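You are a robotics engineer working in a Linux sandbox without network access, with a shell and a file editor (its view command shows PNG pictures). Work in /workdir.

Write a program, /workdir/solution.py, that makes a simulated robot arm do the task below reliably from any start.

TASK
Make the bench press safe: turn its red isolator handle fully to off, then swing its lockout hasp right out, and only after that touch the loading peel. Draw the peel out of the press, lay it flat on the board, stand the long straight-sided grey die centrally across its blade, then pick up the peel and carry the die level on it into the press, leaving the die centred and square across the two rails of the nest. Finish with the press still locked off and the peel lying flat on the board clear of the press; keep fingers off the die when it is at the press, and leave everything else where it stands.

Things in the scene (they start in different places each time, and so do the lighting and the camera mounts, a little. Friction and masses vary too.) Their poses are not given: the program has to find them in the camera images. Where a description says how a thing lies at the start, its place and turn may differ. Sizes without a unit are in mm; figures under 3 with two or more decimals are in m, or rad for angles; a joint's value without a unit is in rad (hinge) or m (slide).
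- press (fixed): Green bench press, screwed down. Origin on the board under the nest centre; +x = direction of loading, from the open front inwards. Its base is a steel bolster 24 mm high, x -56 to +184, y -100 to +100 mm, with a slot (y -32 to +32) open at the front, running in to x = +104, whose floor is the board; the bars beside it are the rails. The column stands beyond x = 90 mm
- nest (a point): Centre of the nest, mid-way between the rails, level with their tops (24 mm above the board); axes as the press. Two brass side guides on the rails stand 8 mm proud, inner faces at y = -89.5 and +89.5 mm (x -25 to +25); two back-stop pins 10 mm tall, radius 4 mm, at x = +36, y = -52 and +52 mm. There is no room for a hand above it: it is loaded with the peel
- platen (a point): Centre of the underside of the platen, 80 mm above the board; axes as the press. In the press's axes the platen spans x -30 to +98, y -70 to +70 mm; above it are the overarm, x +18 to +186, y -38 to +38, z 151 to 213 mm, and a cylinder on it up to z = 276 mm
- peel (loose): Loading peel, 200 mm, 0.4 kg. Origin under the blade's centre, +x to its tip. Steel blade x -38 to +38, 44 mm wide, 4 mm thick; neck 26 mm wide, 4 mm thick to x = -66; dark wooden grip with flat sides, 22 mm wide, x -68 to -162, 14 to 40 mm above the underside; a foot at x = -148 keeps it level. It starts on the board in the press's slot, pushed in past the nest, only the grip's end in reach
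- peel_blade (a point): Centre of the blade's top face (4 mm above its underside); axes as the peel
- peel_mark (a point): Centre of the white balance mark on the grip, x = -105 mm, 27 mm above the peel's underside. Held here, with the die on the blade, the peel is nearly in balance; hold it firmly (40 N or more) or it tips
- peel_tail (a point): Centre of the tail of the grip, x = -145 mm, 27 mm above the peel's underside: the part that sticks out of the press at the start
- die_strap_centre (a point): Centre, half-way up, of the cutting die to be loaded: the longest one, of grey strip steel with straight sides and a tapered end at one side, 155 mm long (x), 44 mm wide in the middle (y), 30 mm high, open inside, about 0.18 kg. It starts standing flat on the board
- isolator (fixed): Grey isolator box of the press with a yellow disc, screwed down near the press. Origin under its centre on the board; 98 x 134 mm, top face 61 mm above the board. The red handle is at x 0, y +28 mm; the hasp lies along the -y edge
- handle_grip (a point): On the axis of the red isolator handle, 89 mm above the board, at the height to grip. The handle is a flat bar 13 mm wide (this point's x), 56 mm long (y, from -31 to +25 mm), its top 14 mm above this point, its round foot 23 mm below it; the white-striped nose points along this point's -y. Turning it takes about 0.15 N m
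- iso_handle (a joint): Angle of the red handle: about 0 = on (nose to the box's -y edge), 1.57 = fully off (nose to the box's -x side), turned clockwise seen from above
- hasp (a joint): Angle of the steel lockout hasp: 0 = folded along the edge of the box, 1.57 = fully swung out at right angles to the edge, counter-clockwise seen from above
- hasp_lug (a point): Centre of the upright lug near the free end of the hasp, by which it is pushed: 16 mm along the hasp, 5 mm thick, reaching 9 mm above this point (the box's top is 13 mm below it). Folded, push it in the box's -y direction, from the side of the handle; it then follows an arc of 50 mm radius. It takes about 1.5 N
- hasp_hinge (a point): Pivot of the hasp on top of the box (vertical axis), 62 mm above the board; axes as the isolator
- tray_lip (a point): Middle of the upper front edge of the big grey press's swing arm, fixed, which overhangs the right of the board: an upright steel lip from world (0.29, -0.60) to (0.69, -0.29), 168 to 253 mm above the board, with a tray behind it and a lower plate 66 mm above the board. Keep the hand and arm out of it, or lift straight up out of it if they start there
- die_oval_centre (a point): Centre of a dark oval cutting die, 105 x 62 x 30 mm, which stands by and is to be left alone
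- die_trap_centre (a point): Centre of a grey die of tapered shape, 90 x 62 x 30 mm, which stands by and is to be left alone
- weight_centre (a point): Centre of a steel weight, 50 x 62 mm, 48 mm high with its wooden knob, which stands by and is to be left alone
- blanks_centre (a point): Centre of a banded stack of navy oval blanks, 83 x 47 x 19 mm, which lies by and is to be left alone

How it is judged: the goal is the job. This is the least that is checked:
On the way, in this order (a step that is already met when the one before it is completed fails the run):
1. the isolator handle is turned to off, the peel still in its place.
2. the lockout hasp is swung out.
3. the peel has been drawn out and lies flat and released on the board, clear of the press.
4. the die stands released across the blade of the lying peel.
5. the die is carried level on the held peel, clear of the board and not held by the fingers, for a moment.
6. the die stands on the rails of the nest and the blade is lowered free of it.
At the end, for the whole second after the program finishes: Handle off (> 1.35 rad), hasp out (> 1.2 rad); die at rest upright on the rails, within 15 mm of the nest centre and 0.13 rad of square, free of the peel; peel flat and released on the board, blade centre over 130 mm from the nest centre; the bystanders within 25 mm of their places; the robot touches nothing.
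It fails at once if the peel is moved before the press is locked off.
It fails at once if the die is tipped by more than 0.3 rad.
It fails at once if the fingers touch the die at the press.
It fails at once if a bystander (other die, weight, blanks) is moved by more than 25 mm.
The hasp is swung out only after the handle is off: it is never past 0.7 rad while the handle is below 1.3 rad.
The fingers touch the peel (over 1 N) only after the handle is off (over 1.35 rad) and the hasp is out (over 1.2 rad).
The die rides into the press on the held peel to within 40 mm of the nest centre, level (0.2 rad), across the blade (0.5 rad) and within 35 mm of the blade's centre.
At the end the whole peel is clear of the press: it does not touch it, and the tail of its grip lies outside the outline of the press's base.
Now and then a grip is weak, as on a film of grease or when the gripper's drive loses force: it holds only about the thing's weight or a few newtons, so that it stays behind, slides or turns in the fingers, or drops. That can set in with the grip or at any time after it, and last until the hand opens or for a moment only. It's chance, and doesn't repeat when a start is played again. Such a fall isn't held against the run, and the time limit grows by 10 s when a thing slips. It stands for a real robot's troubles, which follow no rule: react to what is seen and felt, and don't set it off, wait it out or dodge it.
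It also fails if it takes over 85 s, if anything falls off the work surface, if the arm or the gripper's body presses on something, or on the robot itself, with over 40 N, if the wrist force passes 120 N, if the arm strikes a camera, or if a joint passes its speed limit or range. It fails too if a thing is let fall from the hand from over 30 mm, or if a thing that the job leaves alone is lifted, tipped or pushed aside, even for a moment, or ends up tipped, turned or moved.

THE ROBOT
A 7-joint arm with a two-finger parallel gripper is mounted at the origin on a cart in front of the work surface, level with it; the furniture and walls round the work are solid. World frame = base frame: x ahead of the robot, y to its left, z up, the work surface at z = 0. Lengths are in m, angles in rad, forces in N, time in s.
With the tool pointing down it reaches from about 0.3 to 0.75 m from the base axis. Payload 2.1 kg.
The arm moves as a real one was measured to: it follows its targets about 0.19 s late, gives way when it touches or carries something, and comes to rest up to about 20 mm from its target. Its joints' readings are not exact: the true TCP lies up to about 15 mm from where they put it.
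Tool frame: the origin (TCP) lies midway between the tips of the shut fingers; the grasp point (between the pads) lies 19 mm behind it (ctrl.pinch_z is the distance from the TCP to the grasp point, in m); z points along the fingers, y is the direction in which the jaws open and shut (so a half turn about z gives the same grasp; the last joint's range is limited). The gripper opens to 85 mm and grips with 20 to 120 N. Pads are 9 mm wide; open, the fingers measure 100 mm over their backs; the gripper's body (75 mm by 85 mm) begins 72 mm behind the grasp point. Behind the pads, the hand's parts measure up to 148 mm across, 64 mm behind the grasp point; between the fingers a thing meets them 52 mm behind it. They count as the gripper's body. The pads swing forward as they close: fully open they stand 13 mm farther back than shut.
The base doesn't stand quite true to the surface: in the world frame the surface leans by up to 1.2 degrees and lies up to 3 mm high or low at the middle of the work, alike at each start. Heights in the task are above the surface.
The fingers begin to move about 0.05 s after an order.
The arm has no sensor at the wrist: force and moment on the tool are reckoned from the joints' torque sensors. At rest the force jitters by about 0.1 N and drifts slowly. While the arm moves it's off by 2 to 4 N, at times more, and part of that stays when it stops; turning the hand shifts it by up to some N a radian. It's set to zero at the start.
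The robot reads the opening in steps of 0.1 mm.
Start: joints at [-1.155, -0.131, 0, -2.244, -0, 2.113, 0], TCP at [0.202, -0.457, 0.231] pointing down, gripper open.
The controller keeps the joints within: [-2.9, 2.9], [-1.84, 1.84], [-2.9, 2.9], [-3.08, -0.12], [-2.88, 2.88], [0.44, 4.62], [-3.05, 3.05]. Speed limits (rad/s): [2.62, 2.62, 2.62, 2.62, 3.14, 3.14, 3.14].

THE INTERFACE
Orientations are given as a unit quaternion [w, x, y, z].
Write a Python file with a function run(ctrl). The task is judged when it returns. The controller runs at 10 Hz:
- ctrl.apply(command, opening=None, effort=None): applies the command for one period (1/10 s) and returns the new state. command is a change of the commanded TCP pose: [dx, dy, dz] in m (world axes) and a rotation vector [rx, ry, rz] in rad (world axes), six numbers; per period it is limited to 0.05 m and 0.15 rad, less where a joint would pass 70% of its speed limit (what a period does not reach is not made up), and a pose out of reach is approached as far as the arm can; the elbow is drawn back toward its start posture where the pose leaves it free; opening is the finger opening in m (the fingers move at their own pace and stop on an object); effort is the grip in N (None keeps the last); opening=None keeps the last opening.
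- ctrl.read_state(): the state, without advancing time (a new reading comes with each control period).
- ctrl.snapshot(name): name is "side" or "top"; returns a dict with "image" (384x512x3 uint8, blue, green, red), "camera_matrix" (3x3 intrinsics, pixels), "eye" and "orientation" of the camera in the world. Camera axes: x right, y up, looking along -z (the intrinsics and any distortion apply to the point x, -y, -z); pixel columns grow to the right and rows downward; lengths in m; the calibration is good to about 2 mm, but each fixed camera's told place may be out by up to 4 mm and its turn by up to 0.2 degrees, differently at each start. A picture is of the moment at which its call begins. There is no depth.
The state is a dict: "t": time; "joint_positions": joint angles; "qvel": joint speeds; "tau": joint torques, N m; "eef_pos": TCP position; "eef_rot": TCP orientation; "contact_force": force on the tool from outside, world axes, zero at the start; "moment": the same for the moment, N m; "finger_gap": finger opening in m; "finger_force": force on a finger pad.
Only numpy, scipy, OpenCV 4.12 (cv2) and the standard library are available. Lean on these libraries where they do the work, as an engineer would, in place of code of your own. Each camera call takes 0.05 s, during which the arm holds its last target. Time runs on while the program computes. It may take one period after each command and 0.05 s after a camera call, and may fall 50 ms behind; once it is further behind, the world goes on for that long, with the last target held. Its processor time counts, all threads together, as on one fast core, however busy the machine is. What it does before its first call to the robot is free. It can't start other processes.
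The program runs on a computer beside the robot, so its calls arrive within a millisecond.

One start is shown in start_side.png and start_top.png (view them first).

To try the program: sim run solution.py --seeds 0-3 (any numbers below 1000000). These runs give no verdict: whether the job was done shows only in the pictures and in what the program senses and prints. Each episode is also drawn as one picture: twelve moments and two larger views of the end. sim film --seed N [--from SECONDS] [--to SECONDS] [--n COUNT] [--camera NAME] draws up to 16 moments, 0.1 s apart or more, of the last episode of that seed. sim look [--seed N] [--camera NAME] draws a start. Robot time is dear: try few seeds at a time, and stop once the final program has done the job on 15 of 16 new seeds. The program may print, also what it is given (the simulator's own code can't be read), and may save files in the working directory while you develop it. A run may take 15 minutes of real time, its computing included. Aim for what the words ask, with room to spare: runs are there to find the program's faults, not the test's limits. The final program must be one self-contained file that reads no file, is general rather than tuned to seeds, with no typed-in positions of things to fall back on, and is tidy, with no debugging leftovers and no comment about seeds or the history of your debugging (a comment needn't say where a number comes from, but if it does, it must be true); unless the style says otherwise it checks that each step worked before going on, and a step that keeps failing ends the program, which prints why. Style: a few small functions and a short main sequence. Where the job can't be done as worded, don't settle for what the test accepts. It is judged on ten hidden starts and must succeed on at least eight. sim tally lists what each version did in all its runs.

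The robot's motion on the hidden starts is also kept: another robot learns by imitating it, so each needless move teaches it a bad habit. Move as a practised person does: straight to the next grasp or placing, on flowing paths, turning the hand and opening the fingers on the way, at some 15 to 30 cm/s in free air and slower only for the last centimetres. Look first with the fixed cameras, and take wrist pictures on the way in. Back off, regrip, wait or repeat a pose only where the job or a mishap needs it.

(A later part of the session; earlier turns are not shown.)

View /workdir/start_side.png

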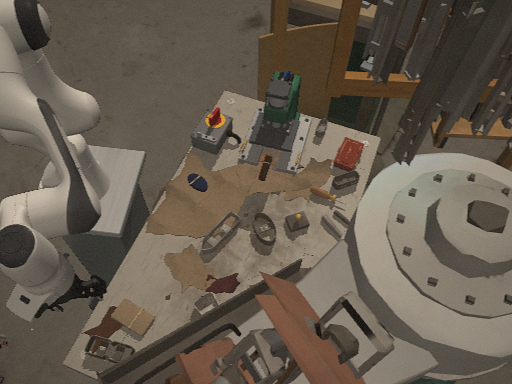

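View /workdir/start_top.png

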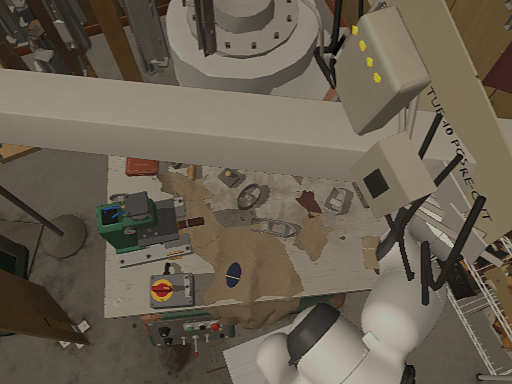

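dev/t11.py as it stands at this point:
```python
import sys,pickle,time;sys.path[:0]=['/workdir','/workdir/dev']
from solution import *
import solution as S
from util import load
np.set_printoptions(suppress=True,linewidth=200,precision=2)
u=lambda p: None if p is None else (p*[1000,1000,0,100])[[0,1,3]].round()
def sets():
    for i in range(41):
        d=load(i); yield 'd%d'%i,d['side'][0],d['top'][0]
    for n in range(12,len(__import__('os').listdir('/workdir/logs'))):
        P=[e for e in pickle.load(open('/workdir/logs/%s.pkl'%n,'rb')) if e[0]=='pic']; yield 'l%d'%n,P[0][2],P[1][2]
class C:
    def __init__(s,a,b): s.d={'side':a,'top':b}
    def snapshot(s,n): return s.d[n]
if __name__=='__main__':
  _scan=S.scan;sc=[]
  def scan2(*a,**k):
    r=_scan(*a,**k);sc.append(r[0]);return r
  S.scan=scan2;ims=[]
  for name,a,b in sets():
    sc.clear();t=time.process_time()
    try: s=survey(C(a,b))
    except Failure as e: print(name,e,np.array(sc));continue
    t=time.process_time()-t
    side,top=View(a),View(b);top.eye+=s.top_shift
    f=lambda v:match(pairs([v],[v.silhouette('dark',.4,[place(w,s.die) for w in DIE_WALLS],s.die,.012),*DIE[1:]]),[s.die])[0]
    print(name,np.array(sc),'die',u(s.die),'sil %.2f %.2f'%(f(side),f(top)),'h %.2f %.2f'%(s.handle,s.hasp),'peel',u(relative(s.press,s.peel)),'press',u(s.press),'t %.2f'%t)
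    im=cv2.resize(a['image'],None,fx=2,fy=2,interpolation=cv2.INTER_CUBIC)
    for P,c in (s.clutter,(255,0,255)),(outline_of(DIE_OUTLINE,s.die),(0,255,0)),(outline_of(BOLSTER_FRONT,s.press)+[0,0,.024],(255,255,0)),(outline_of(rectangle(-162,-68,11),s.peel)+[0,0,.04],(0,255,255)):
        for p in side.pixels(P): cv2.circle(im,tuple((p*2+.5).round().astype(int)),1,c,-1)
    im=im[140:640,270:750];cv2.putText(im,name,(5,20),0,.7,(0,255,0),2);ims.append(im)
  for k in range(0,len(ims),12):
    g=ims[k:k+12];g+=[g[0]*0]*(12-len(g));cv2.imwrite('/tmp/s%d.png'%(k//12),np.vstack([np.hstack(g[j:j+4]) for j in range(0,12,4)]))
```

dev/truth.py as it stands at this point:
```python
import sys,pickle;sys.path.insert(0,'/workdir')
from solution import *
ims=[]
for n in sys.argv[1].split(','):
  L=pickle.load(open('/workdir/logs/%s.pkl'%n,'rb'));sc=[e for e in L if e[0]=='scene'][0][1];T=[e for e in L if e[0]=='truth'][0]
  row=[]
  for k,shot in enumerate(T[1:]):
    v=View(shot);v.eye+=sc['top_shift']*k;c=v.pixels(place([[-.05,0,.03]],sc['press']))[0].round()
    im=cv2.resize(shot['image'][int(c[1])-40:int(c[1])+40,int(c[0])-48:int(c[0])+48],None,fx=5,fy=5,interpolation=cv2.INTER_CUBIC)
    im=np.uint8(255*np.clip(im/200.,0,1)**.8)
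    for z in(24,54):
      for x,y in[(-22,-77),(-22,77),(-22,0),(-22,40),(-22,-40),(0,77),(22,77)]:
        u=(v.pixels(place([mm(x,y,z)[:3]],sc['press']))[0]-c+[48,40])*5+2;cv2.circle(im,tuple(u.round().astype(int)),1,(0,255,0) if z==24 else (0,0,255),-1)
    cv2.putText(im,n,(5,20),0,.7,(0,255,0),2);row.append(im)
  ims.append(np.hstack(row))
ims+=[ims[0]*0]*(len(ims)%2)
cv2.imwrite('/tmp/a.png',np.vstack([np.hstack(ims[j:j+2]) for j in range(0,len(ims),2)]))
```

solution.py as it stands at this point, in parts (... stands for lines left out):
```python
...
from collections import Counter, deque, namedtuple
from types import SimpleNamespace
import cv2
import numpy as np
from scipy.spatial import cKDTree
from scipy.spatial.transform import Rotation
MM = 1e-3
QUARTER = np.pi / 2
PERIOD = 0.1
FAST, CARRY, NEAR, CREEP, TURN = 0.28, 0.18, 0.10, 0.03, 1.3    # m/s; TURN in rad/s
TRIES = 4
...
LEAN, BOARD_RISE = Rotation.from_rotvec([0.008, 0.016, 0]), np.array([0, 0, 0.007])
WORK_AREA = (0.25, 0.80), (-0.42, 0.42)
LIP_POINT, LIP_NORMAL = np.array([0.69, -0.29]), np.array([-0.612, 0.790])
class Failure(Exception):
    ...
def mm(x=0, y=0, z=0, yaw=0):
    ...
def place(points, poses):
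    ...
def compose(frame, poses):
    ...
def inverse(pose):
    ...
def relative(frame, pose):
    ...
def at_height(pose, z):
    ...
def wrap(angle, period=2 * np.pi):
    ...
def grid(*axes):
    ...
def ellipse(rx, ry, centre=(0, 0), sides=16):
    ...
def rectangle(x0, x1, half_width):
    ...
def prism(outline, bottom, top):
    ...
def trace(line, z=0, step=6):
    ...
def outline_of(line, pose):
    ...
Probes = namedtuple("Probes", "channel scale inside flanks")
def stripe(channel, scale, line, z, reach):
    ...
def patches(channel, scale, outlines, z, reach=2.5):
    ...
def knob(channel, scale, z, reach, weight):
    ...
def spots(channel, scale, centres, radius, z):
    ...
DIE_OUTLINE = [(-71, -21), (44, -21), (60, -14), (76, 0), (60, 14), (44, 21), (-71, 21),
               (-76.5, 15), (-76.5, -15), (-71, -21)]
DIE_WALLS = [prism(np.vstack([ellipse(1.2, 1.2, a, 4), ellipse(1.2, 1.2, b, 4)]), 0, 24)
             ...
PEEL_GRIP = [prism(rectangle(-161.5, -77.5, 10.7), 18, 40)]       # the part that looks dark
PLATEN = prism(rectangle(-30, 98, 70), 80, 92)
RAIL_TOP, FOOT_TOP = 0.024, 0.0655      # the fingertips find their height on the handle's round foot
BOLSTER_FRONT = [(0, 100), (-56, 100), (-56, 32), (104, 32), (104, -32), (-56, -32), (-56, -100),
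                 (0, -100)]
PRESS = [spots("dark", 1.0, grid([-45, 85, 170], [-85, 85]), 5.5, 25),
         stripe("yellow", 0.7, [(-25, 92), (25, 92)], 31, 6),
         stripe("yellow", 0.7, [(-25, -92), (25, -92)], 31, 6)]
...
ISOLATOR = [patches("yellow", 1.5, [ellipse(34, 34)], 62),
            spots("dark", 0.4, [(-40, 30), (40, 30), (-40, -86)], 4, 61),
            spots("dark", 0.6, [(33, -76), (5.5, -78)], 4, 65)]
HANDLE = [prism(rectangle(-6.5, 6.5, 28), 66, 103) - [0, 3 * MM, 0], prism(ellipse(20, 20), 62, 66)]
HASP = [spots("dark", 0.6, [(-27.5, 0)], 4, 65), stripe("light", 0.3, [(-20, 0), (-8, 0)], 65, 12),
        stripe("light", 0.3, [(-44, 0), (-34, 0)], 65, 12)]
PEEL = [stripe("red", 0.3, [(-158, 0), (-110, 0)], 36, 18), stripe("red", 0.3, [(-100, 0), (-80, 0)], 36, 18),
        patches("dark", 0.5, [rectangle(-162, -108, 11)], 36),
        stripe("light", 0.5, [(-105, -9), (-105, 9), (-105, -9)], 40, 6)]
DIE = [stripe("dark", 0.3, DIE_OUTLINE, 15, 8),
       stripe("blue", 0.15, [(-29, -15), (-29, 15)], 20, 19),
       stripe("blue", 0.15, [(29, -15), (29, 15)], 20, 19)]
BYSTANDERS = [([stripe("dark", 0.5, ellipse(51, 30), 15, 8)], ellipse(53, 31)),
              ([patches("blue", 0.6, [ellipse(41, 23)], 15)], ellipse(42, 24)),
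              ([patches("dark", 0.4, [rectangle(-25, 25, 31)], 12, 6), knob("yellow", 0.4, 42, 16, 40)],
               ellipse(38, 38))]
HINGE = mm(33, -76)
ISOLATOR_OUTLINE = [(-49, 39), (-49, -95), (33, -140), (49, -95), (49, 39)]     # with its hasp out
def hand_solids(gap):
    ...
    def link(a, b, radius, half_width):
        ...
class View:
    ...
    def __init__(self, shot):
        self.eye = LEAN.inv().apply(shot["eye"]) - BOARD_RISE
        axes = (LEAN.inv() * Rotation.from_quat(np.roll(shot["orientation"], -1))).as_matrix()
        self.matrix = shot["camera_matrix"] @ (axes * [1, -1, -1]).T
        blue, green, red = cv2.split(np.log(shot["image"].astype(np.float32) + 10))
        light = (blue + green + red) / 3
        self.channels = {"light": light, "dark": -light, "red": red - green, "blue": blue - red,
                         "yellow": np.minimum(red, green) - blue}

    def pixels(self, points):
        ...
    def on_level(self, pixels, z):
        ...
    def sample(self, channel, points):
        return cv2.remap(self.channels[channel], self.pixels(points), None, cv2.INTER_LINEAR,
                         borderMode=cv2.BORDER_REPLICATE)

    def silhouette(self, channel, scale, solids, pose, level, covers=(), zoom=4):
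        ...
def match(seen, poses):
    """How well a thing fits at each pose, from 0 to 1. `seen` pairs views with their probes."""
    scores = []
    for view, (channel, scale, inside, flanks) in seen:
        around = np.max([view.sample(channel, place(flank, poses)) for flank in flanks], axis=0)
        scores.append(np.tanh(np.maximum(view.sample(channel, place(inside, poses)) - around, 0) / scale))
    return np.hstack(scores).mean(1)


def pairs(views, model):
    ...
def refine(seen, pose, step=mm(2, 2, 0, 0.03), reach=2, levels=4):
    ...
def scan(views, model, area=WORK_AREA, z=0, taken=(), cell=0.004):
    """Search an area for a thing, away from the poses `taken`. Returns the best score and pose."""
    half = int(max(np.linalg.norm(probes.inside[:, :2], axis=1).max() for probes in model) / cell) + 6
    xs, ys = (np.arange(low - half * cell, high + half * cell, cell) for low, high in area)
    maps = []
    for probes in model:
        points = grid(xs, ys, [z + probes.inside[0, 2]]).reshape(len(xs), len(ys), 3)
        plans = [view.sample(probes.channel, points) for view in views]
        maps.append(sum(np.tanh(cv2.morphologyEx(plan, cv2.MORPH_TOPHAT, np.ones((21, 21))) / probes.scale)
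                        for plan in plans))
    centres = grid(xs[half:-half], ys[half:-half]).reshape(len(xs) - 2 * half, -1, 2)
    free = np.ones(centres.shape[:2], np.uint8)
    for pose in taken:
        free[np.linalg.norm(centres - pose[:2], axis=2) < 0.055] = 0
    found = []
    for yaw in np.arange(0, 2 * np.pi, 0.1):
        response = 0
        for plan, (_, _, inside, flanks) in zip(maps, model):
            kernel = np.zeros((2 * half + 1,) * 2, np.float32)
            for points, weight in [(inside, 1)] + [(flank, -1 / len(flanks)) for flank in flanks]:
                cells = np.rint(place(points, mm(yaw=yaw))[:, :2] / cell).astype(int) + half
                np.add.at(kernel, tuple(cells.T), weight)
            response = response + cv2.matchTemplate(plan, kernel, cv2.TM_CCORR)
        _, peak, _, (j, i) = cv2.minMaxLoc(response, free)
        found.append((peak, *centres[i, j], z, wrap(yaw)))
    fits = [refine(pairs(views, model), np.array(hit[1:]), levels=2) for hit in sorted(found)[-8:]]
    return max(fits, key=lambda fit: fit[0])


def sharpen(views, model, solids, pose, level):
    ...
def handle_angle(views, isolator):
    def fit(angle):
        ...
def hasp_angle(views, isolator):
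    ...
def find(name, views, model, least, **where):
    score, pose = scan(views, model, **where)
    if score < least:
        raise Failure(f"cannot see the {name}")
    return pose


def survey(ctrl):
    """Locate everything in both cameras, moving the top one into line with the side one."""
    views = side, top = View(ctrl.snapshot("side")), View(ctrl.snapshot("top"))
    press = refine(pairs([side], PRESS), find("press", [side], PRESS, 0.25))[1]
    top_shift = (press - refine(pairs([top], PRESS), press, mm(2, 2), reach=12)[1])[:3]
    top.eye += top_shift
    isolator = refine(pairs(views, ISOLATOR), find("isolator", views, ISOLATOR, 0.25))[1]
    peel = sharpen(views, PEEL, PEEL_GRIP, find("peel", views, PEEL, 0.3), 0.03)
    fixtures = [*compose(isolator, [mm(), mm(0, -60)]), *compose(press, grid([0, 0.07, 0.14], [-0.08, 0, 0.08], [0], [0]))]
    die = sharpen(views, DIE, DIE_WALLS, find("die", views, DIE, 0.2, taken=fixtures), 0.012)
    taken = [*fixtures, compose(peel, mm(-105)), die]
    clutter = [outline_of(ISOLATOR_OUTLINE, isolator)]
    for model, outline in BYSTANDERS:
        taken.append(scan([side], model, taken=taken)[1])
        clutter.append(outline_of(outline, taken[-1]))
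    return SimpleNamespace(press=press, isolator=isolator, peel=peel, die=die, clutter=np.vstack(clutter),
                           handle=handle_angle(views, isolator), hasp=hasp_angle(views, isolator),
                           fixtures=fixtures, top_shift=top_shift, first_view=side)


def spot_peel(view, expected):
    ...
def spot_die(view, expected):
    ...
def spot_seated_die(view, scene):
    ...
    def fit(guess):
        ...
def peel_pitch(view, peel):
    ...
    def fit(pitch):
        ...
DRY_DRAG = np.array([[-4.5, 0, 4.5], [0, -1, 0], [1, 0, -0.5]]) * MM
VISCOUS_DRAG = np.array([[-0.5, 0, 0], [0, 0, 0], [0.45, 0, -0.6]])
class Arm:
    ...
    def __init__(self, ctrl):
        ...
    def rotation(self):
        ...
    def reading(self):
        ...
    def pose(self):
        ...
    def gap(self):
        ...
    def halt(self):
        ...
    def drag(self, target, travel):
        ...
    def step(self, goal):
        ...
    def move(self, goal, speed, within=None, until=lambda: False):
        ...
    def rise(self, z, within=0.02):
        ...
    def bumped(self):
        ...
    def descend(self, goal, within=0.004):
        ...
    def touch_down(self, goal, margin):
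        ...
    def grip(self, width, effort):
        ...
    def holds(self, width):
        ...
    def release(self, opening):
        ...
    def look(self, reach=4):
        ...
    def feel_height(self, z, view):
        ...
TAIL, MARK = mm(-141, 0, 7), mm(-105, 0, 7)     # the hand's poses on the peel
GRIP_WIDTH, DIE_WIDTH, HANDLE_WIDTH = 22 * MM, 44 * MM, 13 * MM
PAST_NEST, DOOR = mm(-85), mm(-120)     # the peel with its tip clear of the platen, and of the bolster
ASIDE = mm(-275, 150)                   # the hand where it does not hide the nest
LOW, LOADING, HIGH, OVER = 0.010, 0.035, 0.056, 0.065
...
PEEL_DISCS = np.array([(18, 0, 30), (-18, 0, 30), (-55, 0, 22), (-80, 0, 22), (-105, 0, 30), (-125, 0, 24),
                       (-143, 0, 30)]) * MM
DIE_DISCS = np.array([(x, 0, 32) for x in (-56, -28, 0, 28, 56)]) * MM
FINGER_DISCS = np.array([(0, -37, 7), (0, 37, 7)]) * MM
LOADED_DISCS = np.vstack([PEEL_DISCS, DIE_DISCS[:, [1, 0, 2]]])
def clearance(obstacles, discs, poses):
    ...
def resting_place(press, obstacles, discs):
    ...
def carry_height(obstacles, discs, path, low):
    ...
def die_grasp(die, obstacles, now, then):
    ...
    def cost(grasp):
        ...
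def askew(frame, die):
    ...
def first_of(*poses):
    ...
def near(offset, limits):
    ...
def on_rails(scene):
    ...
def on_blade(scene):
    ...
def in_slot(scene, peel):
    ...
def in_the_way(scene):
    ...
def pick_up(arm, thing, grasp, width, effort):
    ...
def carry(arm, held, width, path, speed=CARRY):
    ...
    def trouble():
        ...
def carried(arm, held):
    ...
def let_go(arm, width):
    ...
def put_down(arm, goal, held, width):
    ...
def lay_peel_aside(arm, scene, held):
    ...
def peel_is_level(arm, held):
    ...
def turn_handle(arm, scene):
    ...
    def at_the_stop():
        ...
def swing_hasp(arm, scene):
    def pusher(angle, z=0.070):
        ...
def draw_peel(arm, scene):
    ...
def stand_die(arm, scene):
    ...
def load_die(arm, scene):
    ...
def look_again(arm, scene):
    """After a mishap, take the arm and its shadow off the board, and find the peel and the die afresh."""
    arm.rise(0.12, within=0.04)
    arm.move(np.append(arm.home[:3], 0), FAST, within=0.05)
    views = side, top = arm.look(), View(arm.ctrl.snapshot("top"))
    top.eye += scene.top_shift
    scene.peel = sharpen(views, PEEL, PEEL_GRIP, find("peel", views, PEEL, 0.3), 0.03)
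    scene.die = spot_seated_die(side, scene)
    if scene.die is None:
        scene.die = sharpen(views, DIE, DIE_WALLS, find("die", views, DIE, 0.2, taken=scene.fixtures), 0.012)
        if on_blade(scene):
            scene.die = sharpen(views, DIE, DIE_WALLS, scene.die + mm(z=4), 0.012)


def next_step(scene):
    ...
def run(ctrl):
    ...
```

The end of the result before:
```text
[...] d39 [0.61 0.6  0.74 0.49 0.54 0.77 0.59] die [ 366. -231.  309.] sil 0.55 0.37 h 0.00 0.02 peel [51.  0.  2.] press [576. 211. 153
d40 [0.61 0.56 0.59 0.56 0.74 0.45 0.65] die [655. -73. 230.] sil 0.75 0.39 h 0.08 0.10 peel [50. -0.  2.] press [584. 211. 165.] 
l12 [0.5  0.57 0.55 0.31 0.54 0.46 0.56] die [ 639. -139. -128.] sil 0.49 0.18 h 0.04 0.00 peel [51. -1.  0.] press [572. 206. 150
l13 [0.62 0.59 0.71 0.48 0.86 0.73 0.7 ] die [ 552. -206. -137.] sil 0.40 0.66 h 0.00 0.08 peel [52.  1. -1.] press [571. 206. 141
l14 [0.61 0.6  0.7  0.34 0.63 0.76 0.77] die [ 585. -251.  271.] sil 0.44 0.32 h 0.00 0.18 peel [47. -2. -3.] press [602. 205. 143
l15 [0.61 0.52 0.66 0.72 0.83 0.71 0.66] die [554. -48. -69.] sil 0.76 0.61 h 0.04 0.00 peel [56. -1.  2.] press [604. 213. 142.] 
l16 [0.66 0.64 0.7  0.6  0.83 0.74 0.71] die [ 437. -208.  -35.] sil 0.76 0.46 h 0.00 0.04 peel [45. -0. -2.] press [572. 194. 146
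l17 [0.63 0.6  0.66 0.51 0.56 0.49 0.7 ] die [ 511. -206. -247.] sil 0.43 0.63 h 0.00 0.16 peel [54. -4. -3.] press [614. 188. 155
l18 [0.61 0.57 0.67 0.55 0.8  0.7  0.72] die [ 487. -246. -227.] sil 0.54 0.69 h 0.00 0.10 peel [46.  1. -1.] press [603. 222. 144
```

```bash
cd /workdir && python3 - <<'EOF'
s=open('solution.py').read()
def rep(a,b):
    global s
    assert s.count(a)==1,(s.count(a),a)
    s=s.replace(a,b)
rep('''    press = refine(pairs([side], PRESS), find("press", [side], PRESS, 0.25))[1]
    top_shift = (press - refine(pairs([top], PRESS), press, mm(2, 2), reach=12)[1])[:3]
    top.eye += top_shift
    isolator = refine(pairs(views, ISOLATOR), find("isolator", views, ISOLATOR, 0.25))[1]
''','''    rough = find("isolator", [top], ISOLATOR, 0.35)
    top_shift = (refine(pairs([side], ISOLATOR), rough, mm(2, 2), reach=14)[1] - rough)[:3]
    top.eye += top_shift
    isolator = refine(pairs(views, ISOLATOR), rough + [*top_shift, 0])[1]
    press = refine(pairs([side], PRESS), find("press", views, PRESS, 0.3), reach=4)[1]
''')
rep('''    fits = [refine(pairs(views, model), np.array(hit[1:]), levels=2) for hit in sorted(found)[-8:]]
    return max(fits, key=lambda fit: fit[0])
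''','''    fits = [refine(pairs(views, model), np.array(hit[1:]), levels=2) for hit in sorted(found)[-8:]]
    return refine(pairs(views, model), max(fits, key=lambda fit: fit[0])[1])
''')
open('solution.py','w').write(s)
EOF
sed -i "s/'t %.2f'%t)/(s.top_shift[:2]*1000).round(),'%.2f'%match(pairs([side],PRESS),[s.press])[0],'t %.2f'%t)/" dev/t11.py; OMP_NUM_THREADS=1 python3 dev/t11.py
```

```text
d0 [0.64 0.5  0.64 0.42 0.65 0.61 0.68] die [ 553. -239.  -18.] sil 0.51 0.50 h 0.08 0.10 peel [52.  3.  1.] press [594. 205. 141.] [-7.  3.] 0.59 t 0.89
d1 [0.63 0.51 0.71 0.4  0.69 0.74 0.72] die [680. -97. 303.] sil 0.72 0.26 h 0.00 0.10 peel [49. -2. -0.] press [590. 190. 167.] [ 5. -7.] 0.58 t 0.88
d2 [0.65 0.48 0.69 0.44 0.67 0.77 0.63] die [622. -99. -68.] sil 0.54 0.49 h 0.04 0.10 peel [50.  3. -3.] press [580. 207. 143.] [-2.  3.] 0.54 t 0.89
d3 [0.71 0.59 0.65 0.62 0.87 0.8  0.71] die [ 521. -214.  192.] sil 0.57 0.67 h 0.08 0.04 peel [43. -0. -3.] press [572. 195. 158.] [ 3. -1.] 0.69 t 0.90
d4 [0.65 0.52 0.51 0.42 0.8  0.47 0.7 ] die [ 650. -170.  -10.] sil 0.73 0.30 h 0.08 0.04 peel [49. -0. -4.] press [610. 212. 143.] [ 1. -1.] 0.60 t 0.87
d5 [0.69 0.56 0.66 0.49 0.72 0.66 0.72] die [502. -87. 288.] sil 0.65 0.46 h 0.04 0.14 peel [42.  1. -0.] press [571. 225. 166.] [-1.  3.] 0.65 t 0.89
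d6 [0.66 0.54 0.58 0.6  0.88 0.75 0.71] die [ 388. -278.  273.] sil 0.64 0.45 h 0.08 0.08 peel [54.  0. -2.] press [597. 209. 152.] [4. 4.] 0.67 t 0.87
d7 [0.68 0.52 0.56 0.47 0.73 0.55 0.62] die [ 522. -253.  242.] sil 0.54 0.40 h 0.04 0.12 peel [45.  3.  2.] press [594. 231. 148.] [-4. -1.] 0.57 t 0.90
d8 [0.72 0.57 0.6  0.64 0.67 0.47 0.63] die [ 592. -155.    0.] sil 0.75 0.76 h 0.00 0.02 peel [54.  0. -0.] press [582. 227. 165.] [ 2. -5.] 0.63 t 0.90
d9 [0.69 0.51 0.6  0.7  0.54 0.51 0.64] die [ 637. -156.   68.] sil 0.71 0.71 h 0.00 0.16 peel [51. -2.  1.] press [567. 204. 160.] [-10.   2.] 0.58 t 0.91
d10 [0.58 0.44 0.58 0.45 0.59 0.42 0.67] die [ 477. -156.  253.] sil 0.42 0.35 h 0.04 0.06 peel [47. -0.  4.] press [611. 207. 145.] [-3.  6.] 0.51 t 0.94
d11 [0.64 0.49 0.51 0.39 0.47 0.49 0.63] die [ 441. -189. -169.] sil 0.16 0.59 h 0.08 0.08 peel [41.  3. -4.] press [572. 215. 141.] [5. 3.] 0.52 t 0.93
d12 [0.64 0.58 0.63 0.8  0.82 0.75 0.57] die [ 512. -170. -272.] sil 0.82 0.86 h 0.00 0.02 peel [45. -4. -5.] press [573. 233. 146.] [-5. -2.] 0.68 t 0.91
d13 [0.62 0.55 0.6  0.52 0.78 0.57 0.71] die [ 424. -267.  280.] sil 0.52 0.44 h 0.04 0.10 peel [41. -0. -2.] press [563. 208. 166.] [-7.  2.] 0.66 t 0.93
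d14 [0.71 0.58 0.67 0.58 0.84 0.68 0.74] die [ 399. -286.  216.] sil 0.48 0.61 h 0.08 0.00 peel [43.  1. -1.] press [594. 227. 153.] [ 1. -8.] 0.64 t 0.93
d15 [0.63 0.54 0.57 0.69 0.54 0.62 0.67] die [ 417. -241.    0.] sil 0.60 0.65 h 0.00 0.06 peel [49. -3. -1.] press [598. 227. 142.] [-1. -3.] 0.65 t 0.94
d16 [0.69 0.57 0.62 0.47 0.58 0.73 0.72] die [ 632. -210. -213.] sil 0.59 0.46 h 0.08 0.02 peel [50. -2.  3.] press [595. 205. 152.] [ 3. -1.] 0.67 t 0.93
d17 [0.66 0.51 0.67 0.78 0.81 0.73 0.71] die [ 455. -221. -279.] sil 0.72 0.77 h 0.04 0.12 peel [43. -1.  1.] press [604. 191. 152.] [ 1. -8.] 0.63 t 0.92
d18 [0.69 0.55 0.59 0.45 0.74 0.77 0.69] die [ 572. -192. -244.] sil 0.54 0.68 h 0.08 0.04 peel [55.  1. -1.] press [583. 228. 143.] [-3.  2.] 0.63 t 0.91
d19 [0.55 0.55 0.64 0.7  0.76 0.6  0.67] die [ 411. -250.  162.] sil 0.66 0.64 h 0.04 0.10 peel [44.  2.  0.] press [587. 232. 142.] [-0. -6.] 0.65 t 0.93
d20 [0.6  0.56 0.67 0.73 0.9  0.74 0.67] die [ 436. -268.   11.] sil 0.67 0.62 h 0.04 0.08 peel [45. -4. -1.] press [598. 229. 156.] [ -2. -13.] 0.64 t 0.90
d21 [0.61 0.55 0.65 0.52 0.5  0.63 0.64] die [ 404. -209. -226.] sil 0.29 0.61 h 0.08 0.04 peel [50.  1.  3.] press [582. 235. 142.] [ 5. -5.] 0.58 t 0.91
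d22 [0.62 0.52 0.67 0.48 0.74 0.64 0.68] die [536. -67.   6.] sil 0.59 0.64 h 0.00 0.16 peel [43. -0.  3.] press [583. 220. 161.] [-4.  8.] 0.59 t 0.92
d23 [0.67 0.57 0.64 0.77 0.86 0.68 0.73] die [ 447. -195. -190.] sil 0.73 0.74 h 0.04 0.12 peel [47. -1. -2.] press [598. 226. 146.] [2. 8.] 0.63 t 0.91
d24 [0.68 0.52 0.54 0.77 0.79 0.47 0.64] die [ 359. -277.  116.] sil 0.58 0.77 h 0.08 0.10 peel [50.  4.  2.] press [619. 221. 159.] [3. 4.] 0.58 t 0.90
d25 [0.68 0.57 0.66 0.33 0.61 0.72 0.56] die [ 499. -232. -135.] sil 0.29 0.32 h 0.04 0.16 peel [41. -2. -2.] press [589. 230. 147.] [-7.  7.] 0.62 t 0.92
d26 [0.63 0.53 0.69 0.44 0.45 0.81 0.67] die [ 439. -131. -187.] sil 0.48 0.28 h 0.08 0.12 peel [46. -3. -4.] press [609. 204. 146.] [-1.  2.] 0.60 t 0.93
d27 [0.54 0.46 0.55 0.37 0.5  0.56 0.64] die [ 374. -258.  -49.] sil 0.18 0.44 h 0.00 0.10 peel [53. -1.  3.] press [609. 211. 150.] [2. 5.] 0.55 t 0.95
d28 [0.66 0.54 0.66 0.45 0.5  0.64 0.65] die [ 389. -199.  -10.] sil 0.36 0.66 h 0.04 0.14 peel [52.  0. -2.] press [575. 213. 159.] [-1.  1.] 0.61 t 0.97
d29 [0.65 0.51 0.55 0.45 0.69 0.5  0.65] die [ 497. -107.   -1.] sil 0.54 0.55 h 0.04 0.08 peel [42.  3.  1.] press [582. 221. 140.] [4. 9.] 0.58 t 0.96
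d30 [0.59 0.53 0.66 0.65 0.78 0.75 0.58] die [ 378. -322. -155.] sil 0.59 0.73 h 0.08 0.12 peel [50.  3. -3.] press [581. 214. 155.] [ 6. -0.] 0.58 t 0.93
d31 [0.73 0.55 0.59 0.44 0.42 0.52 0.58] die [ 645. -182. -278.] sil 0.64 0.49 h 0.08 0.16 peel [50.  3. -4.] press [570. 242. 143.] [-1. 14.] 0.61 t 0.93
d32 [0.6  0.51 0.65 0.23 0.28 0.55 0.63] die [ 458.  308. -154.] sil 0.19 0.28 h 0.08 0.14 peel [44.  6.  1.] press [586. 211. 161.] [-1.  5.] 0.55 t 0.93
d33 [0.62 0.46 0.56 0.61 0.37 0.49 0.61] die [ 527. -144.   98.] sil 0.65 0.69 h 0.00 0.10 peel [51.  0. -3.] press [565. 201. 152.] [-2. -4.] 0.51 t 0.90
d34 [0.6  0.51 0.63 0.58 0.68 0.54 0.69] die [ 499. -212. -212.] sil 0.56 0.72 h 0.04 0.10 peel [46.  4. -3.] press [591. 220. 153.] [-6. -3.] 0.61 t 0.88
d35 [0.63 0.45 0.55 0.59 0.73 0.51 0.63] die [ 657. -133. -296.] sil 0.79 0.54 h 0.04 0.06 peel [47.  1. -1.] press [607. 219. 155.] [-0. 10.] 0.52 t 0.89
d36 [0.65 0.4  0.5  0.51 0.43 0.55 0.62] die [ 496. -182.  282.] sil 0.67 0.42 h 0.04 0.08 peel [39. -1. -0.] press [604. 240. 145.] [2. 4.] 0.41 t 0.91
d37 [0.69 0.51 0.68 0.69 0.7  0.55 0.71] die [ 523. -197.  197.] sil 0.65 0.63 h 0.08 0.10 peel [55. -4. -1.] press [578. 187. 141.] [  0. -12.] 0.55 t 0.93
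d38 [0.64 0.57 0.7  0.7  0.84 0.74 0.76] die [ 509. -187. -172.] sil 0.73 0.78 h 0.04 0.04 peel [51.  2. -3.] press [575. 189. 157.] [ -6. -10.] 0.65 t 0.93
d39 [0.69 0.55 0.72 0.49 0.55 0.77 0.59] die [ 364. -232.  310.] sil 0.58 0.35 h 0.00 0.02 peel [51.  0.  1.] press [576. 211. 153.] [-2.  6.] 0.62 t 0.91
d40 [0.61 0.54 0.6  0.56 0.74 0.45 0.66] die [655. -73. 229.] sil 0.76 0.40 h 0.04 0.12 peel [50.  0.  2.] press [584. 211. 165.] [ 5. -4.] 0.61 t 0.93
l12 [0.67 0.46 0.57 0.31 0.54 0.46 0.56] die [ 639. -139. -128.] sil 0.48 0.17 h 0.00 0.00 peel [51. -1.  0.] press [572. 206. 150.] [ -5. -13.] 0.50 t 0.93
l13 [0.69 0.51 0.61 0.46 0.86 0.73 0.7 ] die [ 551. -205. -137.] sil 0.38 0.67 h 0.04 0.06 peel [52.  4. -0.] press [571. 206. 141.] [-9.  2.] 0.62 t 0.91
l14 [0.67 0.54 0.68 0.36 0.64 0.76 0.77] die [ 584. -251.  272.] sil 0.44 0.36 h 0.04 0.14 peel [47. -2. -3.] press [602. 205. 143.] [ 0. -5.] 0.61 t 0.92
l15 [0.51 0.48 0.64 0.7  0.83 0.71 0.67] die [553. -48. -69.] sil 0.70 0.58 h 0.04 0.02 peel [55.  1.  3.] press [604. 213. 142.] [-1.  2.] 0.62 t 0.92
l16 [0.72 0.58 0.7  0.62 0.83 0.75 0.72] die [ 436. -209.  -35.] sil 0.75 0.47 h 0.00 0.02 peel [43. -1. -2.] press [573. 195. 146.] [-2. -1.] 0.67 t 0.90
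l17 [0.64 0.61 0.65 0.51 0.56 0.49 0.71] die [ 510. -206. -247.] sil 0.42 0.63 h 0.00 0.16 peel [54. -3. -3.] press [615. 188. 155.] [ 3. -1.] 0.63 t 0.91
l18 [0.62 0.53 0.61 0.49 0.8  0.7  0.73] die [ 486. -246. -227.] sil 0.52 0.61 h 0.00 0.10 peel [46.  2. -2.] press [603. 222. 144.] [1. 1.] 0.63 t 0.91
```

```bash
cd /workdir && python3 - <<'EOF'
s=open('solution.py').read()
def rep(a,b):
    global s
    assert s.count(a)==1,(s.count(a),a)
    s=s.replace(a,b)
rep('''    rough = find("isolator", [top], ISOLATOR, 0.35)
    top_shift = (refine(pairs([side], ISOLATOR), rough, mm(2, 2), reach=14)[1] - rough)[:3]
    top.eye += top_shift
    isolator = refine(pairs(views, ISOLATOR), rough + [*top_shift, 0])[1]
    press = refine(pairs([side], PRESS), find("press", views, PRESS, 0.3), reach=4)[1]
''','''    isolator = align(side, top, ISOLATOR, find("isolator", [top], ISOLATOR, 0.35))
    isolator = refine(pairs(views, ISOLATOR), isolator)[1]
    press = align(side, top, PRESS, find("press", views, PRESS, 0.25))
''')
rep('''def survey(ctrl):
    """Locate everything in both cameras, moving the top one into line with the side one."""
''','''def align(side, top, model, rough):
    """A thing's pose in the side view. The top camera is shifted so that it sees it there too."""
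    pose = refine(pairs([side], model), rough, reach=(13, 13, 0, 1))[1]
    top.eye += (pose - refine(pairs([top], model), pose, mm(2, 2), reach=13)[1])[:3]
    return pose


def survey(ctrl):
    """Locate everything in both cameras."""
''')
rep('top_shift=top_shift','top_eye=top.eye')
rep('top.eye += scene.top_shift','top.eye = scene.top_eye')
open('solution.py','w').write(s)
EOF
sed -i "s/top.eye+=s.top_shift/top.eye=s.top_eye/; s/(s.top_shift\[:2\]\*1000).round(),//" dev/t11.py
sed -i "s/v.eye+=sc\['top_shift'\]\*k;/v.eye=sc.get('top_eye',v.eye) if k else v.eye;/" dev/truth.py
cat > dev/t14.py <<'EOF'
import sys;sys.path[:0]=['/workdir','/workdir/dev']
from t11 import *
from multiprocessing import Pool
plates=DIE[1:]
def st(c,s,r=8): return stripe(c,s,DIE_OUTLINE,15,r)
def pl(c,s): return [stripe(c,s,[(x,-15),(x,15)],20,19) for x in(-29,29)]
M={'old':DIE,'blue':[st('blue',.1)]+plates,'d+b':[st('dark',.3),st('blue',.1)]+plates,'d+b+l':[st('dark',.3),st('blue',.1),st('light',.3)]+plates,
 'd.2+b.06':[st('dark',.2),st('blue',.06)]+pl('blue',.1),'d+b+2pl':[st('dark',.3),st('blue',.1)]+plates*2,'d+b r10':[st('dark',.3,10),st('blue',.1,10)]+plates}
def job(x):
    name,a,b=x;cv2.setNumThreads(1)
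    s=survey(C(a,b));views=side,top=View(a),View(b);top.eye=s.top_eye
    tr=s.die if name!='d32' else mm(432,-238,0,2.5)
    o=[]
    for k,m in M.items():
        best=scan(views,m,taken=s.fixtures)
        ok=np.linalg.norm((best[1]-tr)[:2])<.015 and abs(wrap(best[1][3]-tr[3]))<.2
        second=scan(views,m,taken=[*s.fixtures,*compose(tr,[mm(-30),mm(30)])])
        o.append((best[0]*ok,second[0]))
        if name in('d32','d25'): print(name,k,u(best[1]),best[0],u(second[1]))
    return name,np.array(o)
with Pool(4) as p: R=p.map(job,list(sets()))
print(list(M))
for n,o in R:
    if (o[:,0]/o[:,1]).min()<1.8: print(n,' '.join('%.2f/%.2f'%tuple(x) for x in o))
A=np.array([o for n,o in R]);print(np.sort(A[...,0]/A[...,1],0)[[0,1,2,5,24]])
EOF
OMP_NUM_THREADS=1 python3 dev/t14.py
```

```text
d25 old [ 496. -233. -134.] 0.3009325 [ 320.  303. -189.]
d25 blue [ 488. -232. -136.] 0.43223605 [ 397.   99. -129.]
d25 d+b [ 488. -229. -135.] 0.2970785 [ 392.  132. -150.]
d25 d+b+l [ 488. -229. -133.] 0.25344273 [ 479. -326. -189.]
d25 d.2+b.06 [ 488. -229. -135.] 0.37771618 [ 404.  134. -178.]
d25 d+b+2pl [ 487. -230. -134.] 0.30706146 [ 394.  100. -180.]
d25 d+b r10 [ 490. -228. -137.] 0.32846704 [386.  62. 132.]
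d32 old [459. 308. 160.] 0.22126392 [459. 308. 160.]
d32 blue [ 437. -223.  270.] 0.53376824 [ 458. -174.  113.]
d32 d+b [ 437. -222.  269.] 0.3154552 [445.  54. 266.]
d32 d+b+l [ 437. -222.  270.] 0.29154846 [ 534. -264.  -38.]
d32 d.2+b.06 [ 437. -222.  269.] 0.37355787 [445.  54. 266.]
d32 d+b+2pl [ 436. -223.  269.] 0.33109382 [416.  68. -17.]
d32 d+b r10 [ 435. -223.  267.] 0.33198777 [445.  56. 271.]
['old', 'blue', 'd+b', 'd+b+l', 'd.2+b.06', 'd+b+2pl', 'd+b r10']
d0 0.44/0.25 0.30/0.19 0.37/0.21 0.26/0.12 0.47/0.25 0.36/0.20 0.41/0.22
d1 0.43/0.34 0.00/0.26 0.31/0.28 0.00/0.20 0.40/0.31 0.30/0.27 0.38/0.29
d2 0.47/0.29 0.29/0.28 0.36/0.26 0.25/0.18 0.47/0.30 0.35/0.28 0.39/0.27
d3 0.62/0.30 0.35/0.21 0.50/0.21 0.36/0.14 0.59/0.24 0.48/0.19 0.50/0.23
d4 0.42/0.23 0.20/0.20 0.31/0.17 0.21/0.12 0.38/0.20 0.30/0.15 0.39/0.23
d5 0.46/0.24 0.27/0.16 0.35/0.20 0.26/0.12 0.44/0.20 0.35/0.20 0.43/0.21
d8 0.70/0.23 0.20/0.16 0.45/0.14 0.31/0.10 0.54/0.20 0.45/0.15 0.54/0.21
d10 0.41/0.20 0.27/0.18 0.33/0.16 0.23/0.12 0.44/0.22 0.33/0.16 0.37/0.20
d16 0.48/0.24 0.22/0.21 0.36/0.25 0.24/0.13 0.42/0.25 0.35/0.22 0.37/0.26
d18 0.54/0.26 0.36/0.21 0.46/0.23 0.31/0.18 0.58/0.26 0.44/0.21 0.58/0.24
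d22 0.45/0.29 0.34/0.24 0.38/0.24 0.26/0.17 0.47/0.25 0.37/0.25 0.50/0.26
d25 0.30/0.25 0.43/0.21 0.30/0.20 0.25/0.10 0.38/0.20 0.31/0.20 0.33/0.18
d26 0.43/0.25 0.57/0.28 0.49/0.25 0.36/0.16 0.59/0.28 0.49/0.27 0.52/0.26
d29 0.47/0.27 0.35/0.24 0.40/0.26 0.28/0.18 0.50/0.25 0.40/0.27 0.49/0.27
d31 0.41/0.27 0.21/0.18 0.31/0.16 0.21/0.11 0.39/0.19 0.30/0.18 0.42/0.23
d32 0.00/0.22 0.00/0.15 0.00/0.16 0.00/0.12 0.00/0.20 0.00/0.18 0.00/0.17
d33 0.63/0.30 0.00/0.22 0.41/0.23 0.28/0.18 0.50/0.28 0.40/0.22 0.49/0.25
d35 0.52/0.23 0.18/0.14 0.36/0.19 0.24/0.13 0.45/0.23 0.35/0.14 0.44/0.21
d36 0.44/0.22 0.22/0.15 0.32/0.17 0.23/0.11 0.41/0.20 0.32/0.15 0.39/0.18
d37 0.69/0.24 0.26/0.16 0.47/0.16 0.33/0.12 0.56/0.21 0.45/0.17 0.49/0.19
d40 0.56/0.24 0.21/0.15 0.38/0.18 0.26/0.15 0.46/0.23 0.37/0.18 0.42/0.19
l12 0.31/0.19 0.00/0.20 0.00/0.20 0.00/0.14 0.25/0.24 0.00/0.20 0.26/0.22
l13 0.48/0.27 0.00/0.22 0.35/0.18 0.24/0.14 0.43/0.22 0.34/0.25 0.37/0.28
l14 0.35/0.21 0.00/0.15 0.26/0.21 0.18/0.17 0.33/0.23 0.25/0.23 0.29/0.24
[[0.   0.   0.   0.   0.   0.   0.  ]
 [1.18 0.   0.   0.   1.04 0.   1.2 ]
 [1.24 0.   1.11 0.   1.29 1.08 1.2 ]
 [1.6  0.   1.43 1.49 1.66 1.33 1.43]
 [2.15 1.9  2.23 2.34 2.22 2.33 2.2 ]]
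```

```bash
cd /workdir && python3 - <<'EOF'
s=open('solution.py').read()
def rep(a,b):
    global s
    assert s.count(a)==1,(s.count(a),a)
    s=s.replace(a,b)
rep('''                         "yellow": np.minimum(red, green) - blue}
''','''                         "yellow": np.minimum(red, green) - blue,
                         "steel": cv2.merge([-light, 2.5 * (blue - red)])}      # dark in shade, grey in the light
''')
rep('''        return cv2.remap(self.channels[channel], self.pixels(points), None, cv2.INTER_LINEAR,
                         borderMode=cv2.BORDER_REPLICATE)
''','''        return np.atleast_3d(cv2.remap(self.channels[channel], self.pixels(points), None, cv2.INTER_LINEAR,
                                       borderMode=cv2.BORDER_REPLICATE))
''')
rep('''        scores.append(np.tanh(np.maximum(view.sample(channel, place(inside, poses)) - around, 0) / scale))
''','''        contrast = view.sample(channel, place(inside, poses)) - around
        scores.append(np.tanh(contrast.max(-1, initial=0) / scale))
''')
rep('''        plans = [view.sample(probes.channel, points) for view in views]
        maps.append(sum(np.tanh(cv2.morphologyEx(plan, cv2.MORPH_TOPHAT, np.ones((21, 21))) / probes.scale)
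                        for plan in plans))
''','''        plans = [cv2.morphologyEx(view.sample(probes.channel, points), cv2.MORPH_TOPHAT, np.ones((21, 21)))
                 for view in views]
        maps.append(sum(np.tanh(np.atleast_3d(plan).max(-1) / probes.scale) for plan in plans))
''')
open('solution.py','w').write(s)
t=open('dev/t14.py').read()
a=t.index("M={");b=t.index("def job")
t=t[:a]+"M={'s8':[st('steel',.3)]+plates,'s10':[st('steel',.3,10)]+plates,'s10.2':[st('steel',.2,10)]+plates,'s9.4':[st('steel',.4,9)]+plates,'nopl':[st('steel',.3,9)]}\n"+t[b:]
t=t.replace("mm(432,-238,0,2.5)","mm(437,-222,0,2.7)").replace("o.append((best[0]*ok,second[0]))","""o.append((best[0]*ok,second[0]))
        if k=='s10':
            def f(v,p): return refine(pairs([v],[v.silhouette('steel',.4,[place(w,p) for w in DIE_WALLS],p,.012),*plates]),p)[0]
            ex=[(f(side,best[1])*ok,f(side,second[1]))];ex.append(((ex[0][0]+f(top,best[1]))/2*ok,(ex[0][1]+f(top,second[1]))/2));fs=u(second[1])""").replace("return name,np.array(o)","return name+str(fs),np.array(o+ex)")
open('dev/t14.py','w').write(t)
EOF
OMP_NUM_THREADS=1 python3 dev/t14.py
```

```text
d25 s8 [ 489. -229. -137.] 0.4496403 [ 397.   99. -128.]
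d25 s10 [ 491. -229. -136.] 0.5142851 [ 623. -117.  217.]
d25 s10.2 [ 491. -229. -136.] 0.6073278 [ 395.  100. -184.]
d25 s9.4 [ 488. -229. -136.] 0.4100989 [ 654. -158.  229.]
d25 nopl [ 488. -229. -136.] 0.4733629 [ 654. -159.  224.]
d32 s8 [ 437. -223.  271.] 0.5247163 [ 459.  306. -153.]
d32 s10 [ 436. -223.  268.] 0.5429858 [459. 301. 158.]
d32 s10.2 [ 437. -223.  271.] 0.6121065 [458. 301. 158.]
d32 s9.4 [ 437. -223.  271.] 0.48935184 [459. 303. 160.]
d32 nopl [ 437. -223.  271.] 0.5405709 [459. 303. 159.]
['s8', 's10', 's10.2', 's9.4', 'nopl']
d0[ 555. -133.  291.] 0.52/0.23 0.56/0.28 0.63/0.30 0.46/0.21 0.59/0.22 0.64/0.38 0.64/0.34
d1[ 398. -289. -236.] 0.44/0.36 0.51/0.40 0.58/0.29 0.43/0.35 0.55/0.27 0.74/0.35 0.53/0.39
d2[ 450. -243.  237.] 0.50/0.34 0.52/0.38 0.61/0.43 0.43/0.32 0.56/0.27 0.69/0.40 0.65/0.40
d3[ 474. -326. -236.] 0.71/0.23 0.71/0.33 0.78/0.30 0.66/0.30 0.79/0.31 0.66/0.39 0.71/0.40
d4[ 435. -272. -194.] 0.45/0.24 0.51/0.34 0.55/0.34 0.45/0.27 0.54/0.35 0.79/0.38 0.58/0.40
d5[694. 372. 240.] 0.49/0.27 0.58/0.30 0.67/0.34 0.47/0.26 0.57/0.32 0.74/0.34 0.67/0.37
d8[ 467. -288.   -6.] 0.71/0.33 0.79/0.35 0.85/0.30 0.69/0.30 0.83/0.38 0.76/0.39 0.78/0.45
d10[ 438. -403. -196.] 0.47/0.23 0.53/0.28 0.64/0.20 0.43/0.22 0.54/0.28 0.52/0.24 0.52/0.30
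d12[ 594. -132.   44.] 0.80/0.38 0.84/0.43 0.86/0.47 0.79/0.37 0.93/0.47 0.84/0.48 0.85/0.48
d15[ 455. -333. -172.] 0.73/0.33 0.72/0.35 0.00/0.22 0.66/0.31 0.76/0.33 0.68/0.43 0.69/0.42
d16[ 472. -404.  253.] 0.53/0.26 0.55/0.27 0.59/0.30 0.50/0.23 0.60/0.26 0.65/0.29 0.55/0.32
d20[ 411.  109. -140.] 0.82/0.20 0.82/0.24 0.86/0.27 0.78/0.28 0.00/0.27 0.81/0.34 0.80/0.34
d23[ 438. -423. -205.] 0.80/0.36 0.81/0.39 0.86/0.38 0.76/0.34 0.87/0.42 0.76/0.35 0.78/0.43
d25[ 623. -117.  217.] 0.45/0.21 0.51/0.26 0.61/0.24 0.41/0.21 0.47/0.28 0.51/0.31 0.58/0.31
d27[363. 325. 172.] 0.55/0.22 0.56/0.30 0.66/0.27 0.50/0.24 0.52/0.33 0.68/0.33 0.66/0.35
d28[ 769. -147.   89.] 0.53/0.20 0.60/0.21 0.00/0.25 0.49/0.18 0.00/0.24 0.55/0.38 0.63/0.24
d31[ 477. -282. -196.] 0.45/0.21 0.58/0.35 0.64/0.31 0.46/0.30 0.58/0.31 0.71/0.31 0.63/0.38
d32[459. 301. 158.] 0.52/0.24 0.54/0.27 0.61/0.33 0.49/0.22 0.54/0.30 0.57/0.29 0.60/0.34
d40[ 452. -283.   -3.] 0.57/0.31 0.61/0.32 0.66/0.31 0.54/0.32 0.66/0.27 0.76/0.42 0.59/0.41
l12[ 417. -271.   67.] 0.32/0.21 0.42/0.27 0.49/0.22 0.32/0.24 0.41/0.24 0.52/0.28 0.38/0.29
l13[ 361.  408. -186.] 0.51/0.25 0.54/0.28 0.60/0.32 0.48/0.34 0.59/0.35 0.45/0.37 0.57/0.40
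l14[374. 120. 191.] 0.39/0.24 0.42/0.22 0.48/0.24 0.36/0.27 0.46/0.27 0.54/0.36 0.47/0.36
l17[601. 405.  52.] 0.57/0.26 0.62/0.29 0.73/0.24 0.51/0.24 0.65/0.28 0.51/0.37 0.59/0.34
[[1.22 1.29 0.   1.23 0.   1.22 1.32]
 [1.48 1.36 0.   1.29 0.   1.38 1.33]
 [1.55 1.51 1.42 1.33 1.55 1.45 1.36]
 [1.83 1.89 1.88 1.55 1.7  1.66 1.45]
 [2.23 2.13 2.32 2.16 2.09 2.03 1.89]]
```

```bash
cd /workdir && sed -i 's/for hit in sorted(found)\[-8:\]\]/for hit in sorted(found)[-16:]]/' solution.py && python3 - <<'EOF'
t=open('dev/t14.py').read()
a=t.index("M={");b=t.index("def job")
t=t[:a]+"M={'s9':[st('steel',.3,9)]+plates,'s10':[st('steel',.25,9)]+plates,'s9D':[st('steel',.3,9)]+plates,'s9.25D':[st('steel',.25,9)]+plates,'s9.2D':[st('steel',.2,9)]+plates}\n"+t[b:]
t=t.replace("        best=scan","        views=[side,top]+[side]*('D' in k)\n        best=scan")
open('dev/t14.py','w').write(t)
EOF
OMP_NUM_THREADS=1 python3 dev/t14.py | tail -25; python3 - <<'EOF'
import sys;sys.path[:0]=['/workdir','/workdir/dev']
from t11 import *
import cProfile,pstats
cv2.setNumThreads(1)
n,a,b=next(sets());p=cProfile.Profile();p.runcall(survey,C(a,b));pstats.Stats(p).sort_stats('tottime').print_stats(8)
EOF
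```

```text
d25 s9.2D [ 492. -231. -141.] 0.5183142 [ 765. -136.   89.]
['s9', 's10', 's9D', 's9.25D', 's9.2D']
d0[ 793.   96. -255.] 0.53/0.25 0.57/0.27 0.52/0.29 0.56/0.31 0.61/0.27 0.64/0.46 0.64/0.40
d1[ 398. -289. -234.] 0.49/0.38 0.52/0.39 0.56/0.37 0.60/0.38 0.64/0.30 0.74/0.35 0.54/0.39
d2[ 450. -243.  237.] 0.50/0.35 0.55/0.37 0.53/0.35 0.57/0.37 0.63/0.31 0.69/0.40 0.64/0.39
d3[ 390.   80. -143.] 0.72/0.32 0.75/0.26 0.71/0.24 0.74/0.25 0.78/0.27 0.66/0.37 0.71/0.36
d4[ 451. -394.  179.] 0.49/0.30 0.51/0.29 0.58/0.32 0.60/0.28 0.63/0.30 0.79/0.24 0.58/0.30
d10[ 438. -403. -196.] 0.51/0.26 0.56/0.29 0.54/0.25 0.59/0.28 0.65/0.31 0.51/0.24 0.52/0.30
d12[ 595. -132.   45.] 0.83/0.41 0.84/0.43 0.82/0.41 0.84/0.43 0.85/0.45 0.84/0.48 0.86/0.48
d15[ 454. -328. -175.] 0.73/0.35 0.77/0.37 0.72/0.34 0.76/0.30 0.00/0.32 0.68/0.39 0.69/0.39
d16[ 466. -413.  222.] 0.55/0.27 0.57/0.29 0.59/0.28 0.61/0.29 0.64/0.31 0.65/0.25 0.56/0.31
d23[ 437. -422. -205.] 0.81/0.38 0.83/0.40 0.81/0.34 0.83/0.36 0.85/0.39 0.76/0.35 0.77/0.43
d28[ 729.  369. -159.] 0.57/0.20 0.62/0.22 0.54/0.26 0.59/0.28 0.00/0.29 0.55/0.31 0.63/0.32
d31[ 540. -270.  -74.] 0.53/0.33 0.56/0.28 0.56/0.32 0.60/0.34 0.64/0.31 0.71/0.28 0.63/0.33
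d32[458. 303. 160.] 0.54/0.23 0.57/0.28 0.53/0.24 0.56/0.26 0.60/0.29 0.57/0.29 0.60/0.34
d33[ 477. -224. -209.] 0.70/0.34 0.74/0.36 0.70/0.34 0.74/0.36 0.78/0.38 0.66/0.35 0.70/0.39
d40[ 452. -286.   -6.] 0.60/0.31 0.62/0.33 0.66/0.32 0.69/0.30 0.71/0.30 0.76/0.42 0.59/0.41
l12[ 424. -274.  -50.] 0.37/0.24 0.40/0.23 0.44/0.25 0.48/0.25 0.52/0.27 0.52/0.26 0.38/0.24
l13[ 361.  408. -186.] 0.53/0.37 0.56/0.29 0.50/0.26 0.53/0.29 0.57/0.32 0.45/0.38 0.57/0.40
l14[742. 389. 145.] 0.41/0.23 0.43/0.28 0.43/0.26 0.46/0.28 0.00/0.29 0.54/0.34 0.48/0.34
[[1.29 1.32 1.51 1.55 0.   1.19 1.37]
 [1.43 1.47 1.53 1.56 0.   1.39 1.4 ]
 [1.43 1.57 1.64 1.66 0.   1.57 1.42]
 [1.62 1.82 1.8  1.82 1.88 1.74 1.6 ]
 [2.17 2.19 2.21 2.24 2.24 2.12 1.95]]
         433210 function calls (433208 primitive calls) in 1.233 seconds

   Ordered by: internal time
   List reduced from 160 to 8 due to restriction <8>

   ncalls  tottime  percall  cumtime  percall filename:lineno(function)
     1071    0.535    0.000    0.535    0.000 {matchTemplate}
     3587    0.160    0.000    0.164    0.000 /workdir/solution.py:198(pixels)
     7440    0.139    0.000    0.265    0.000 /workdir/solution.py:38(place)
     3323    0.042    0.000    0.042    0.000 {remap}
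        7    0.038    0.005    1.100    0.157 /workdir/solution.py:255(scan)
     3395    0.031    0.000    0.031    0.000 {method 'reduce' of 'numpy.ufunc' objects}
```

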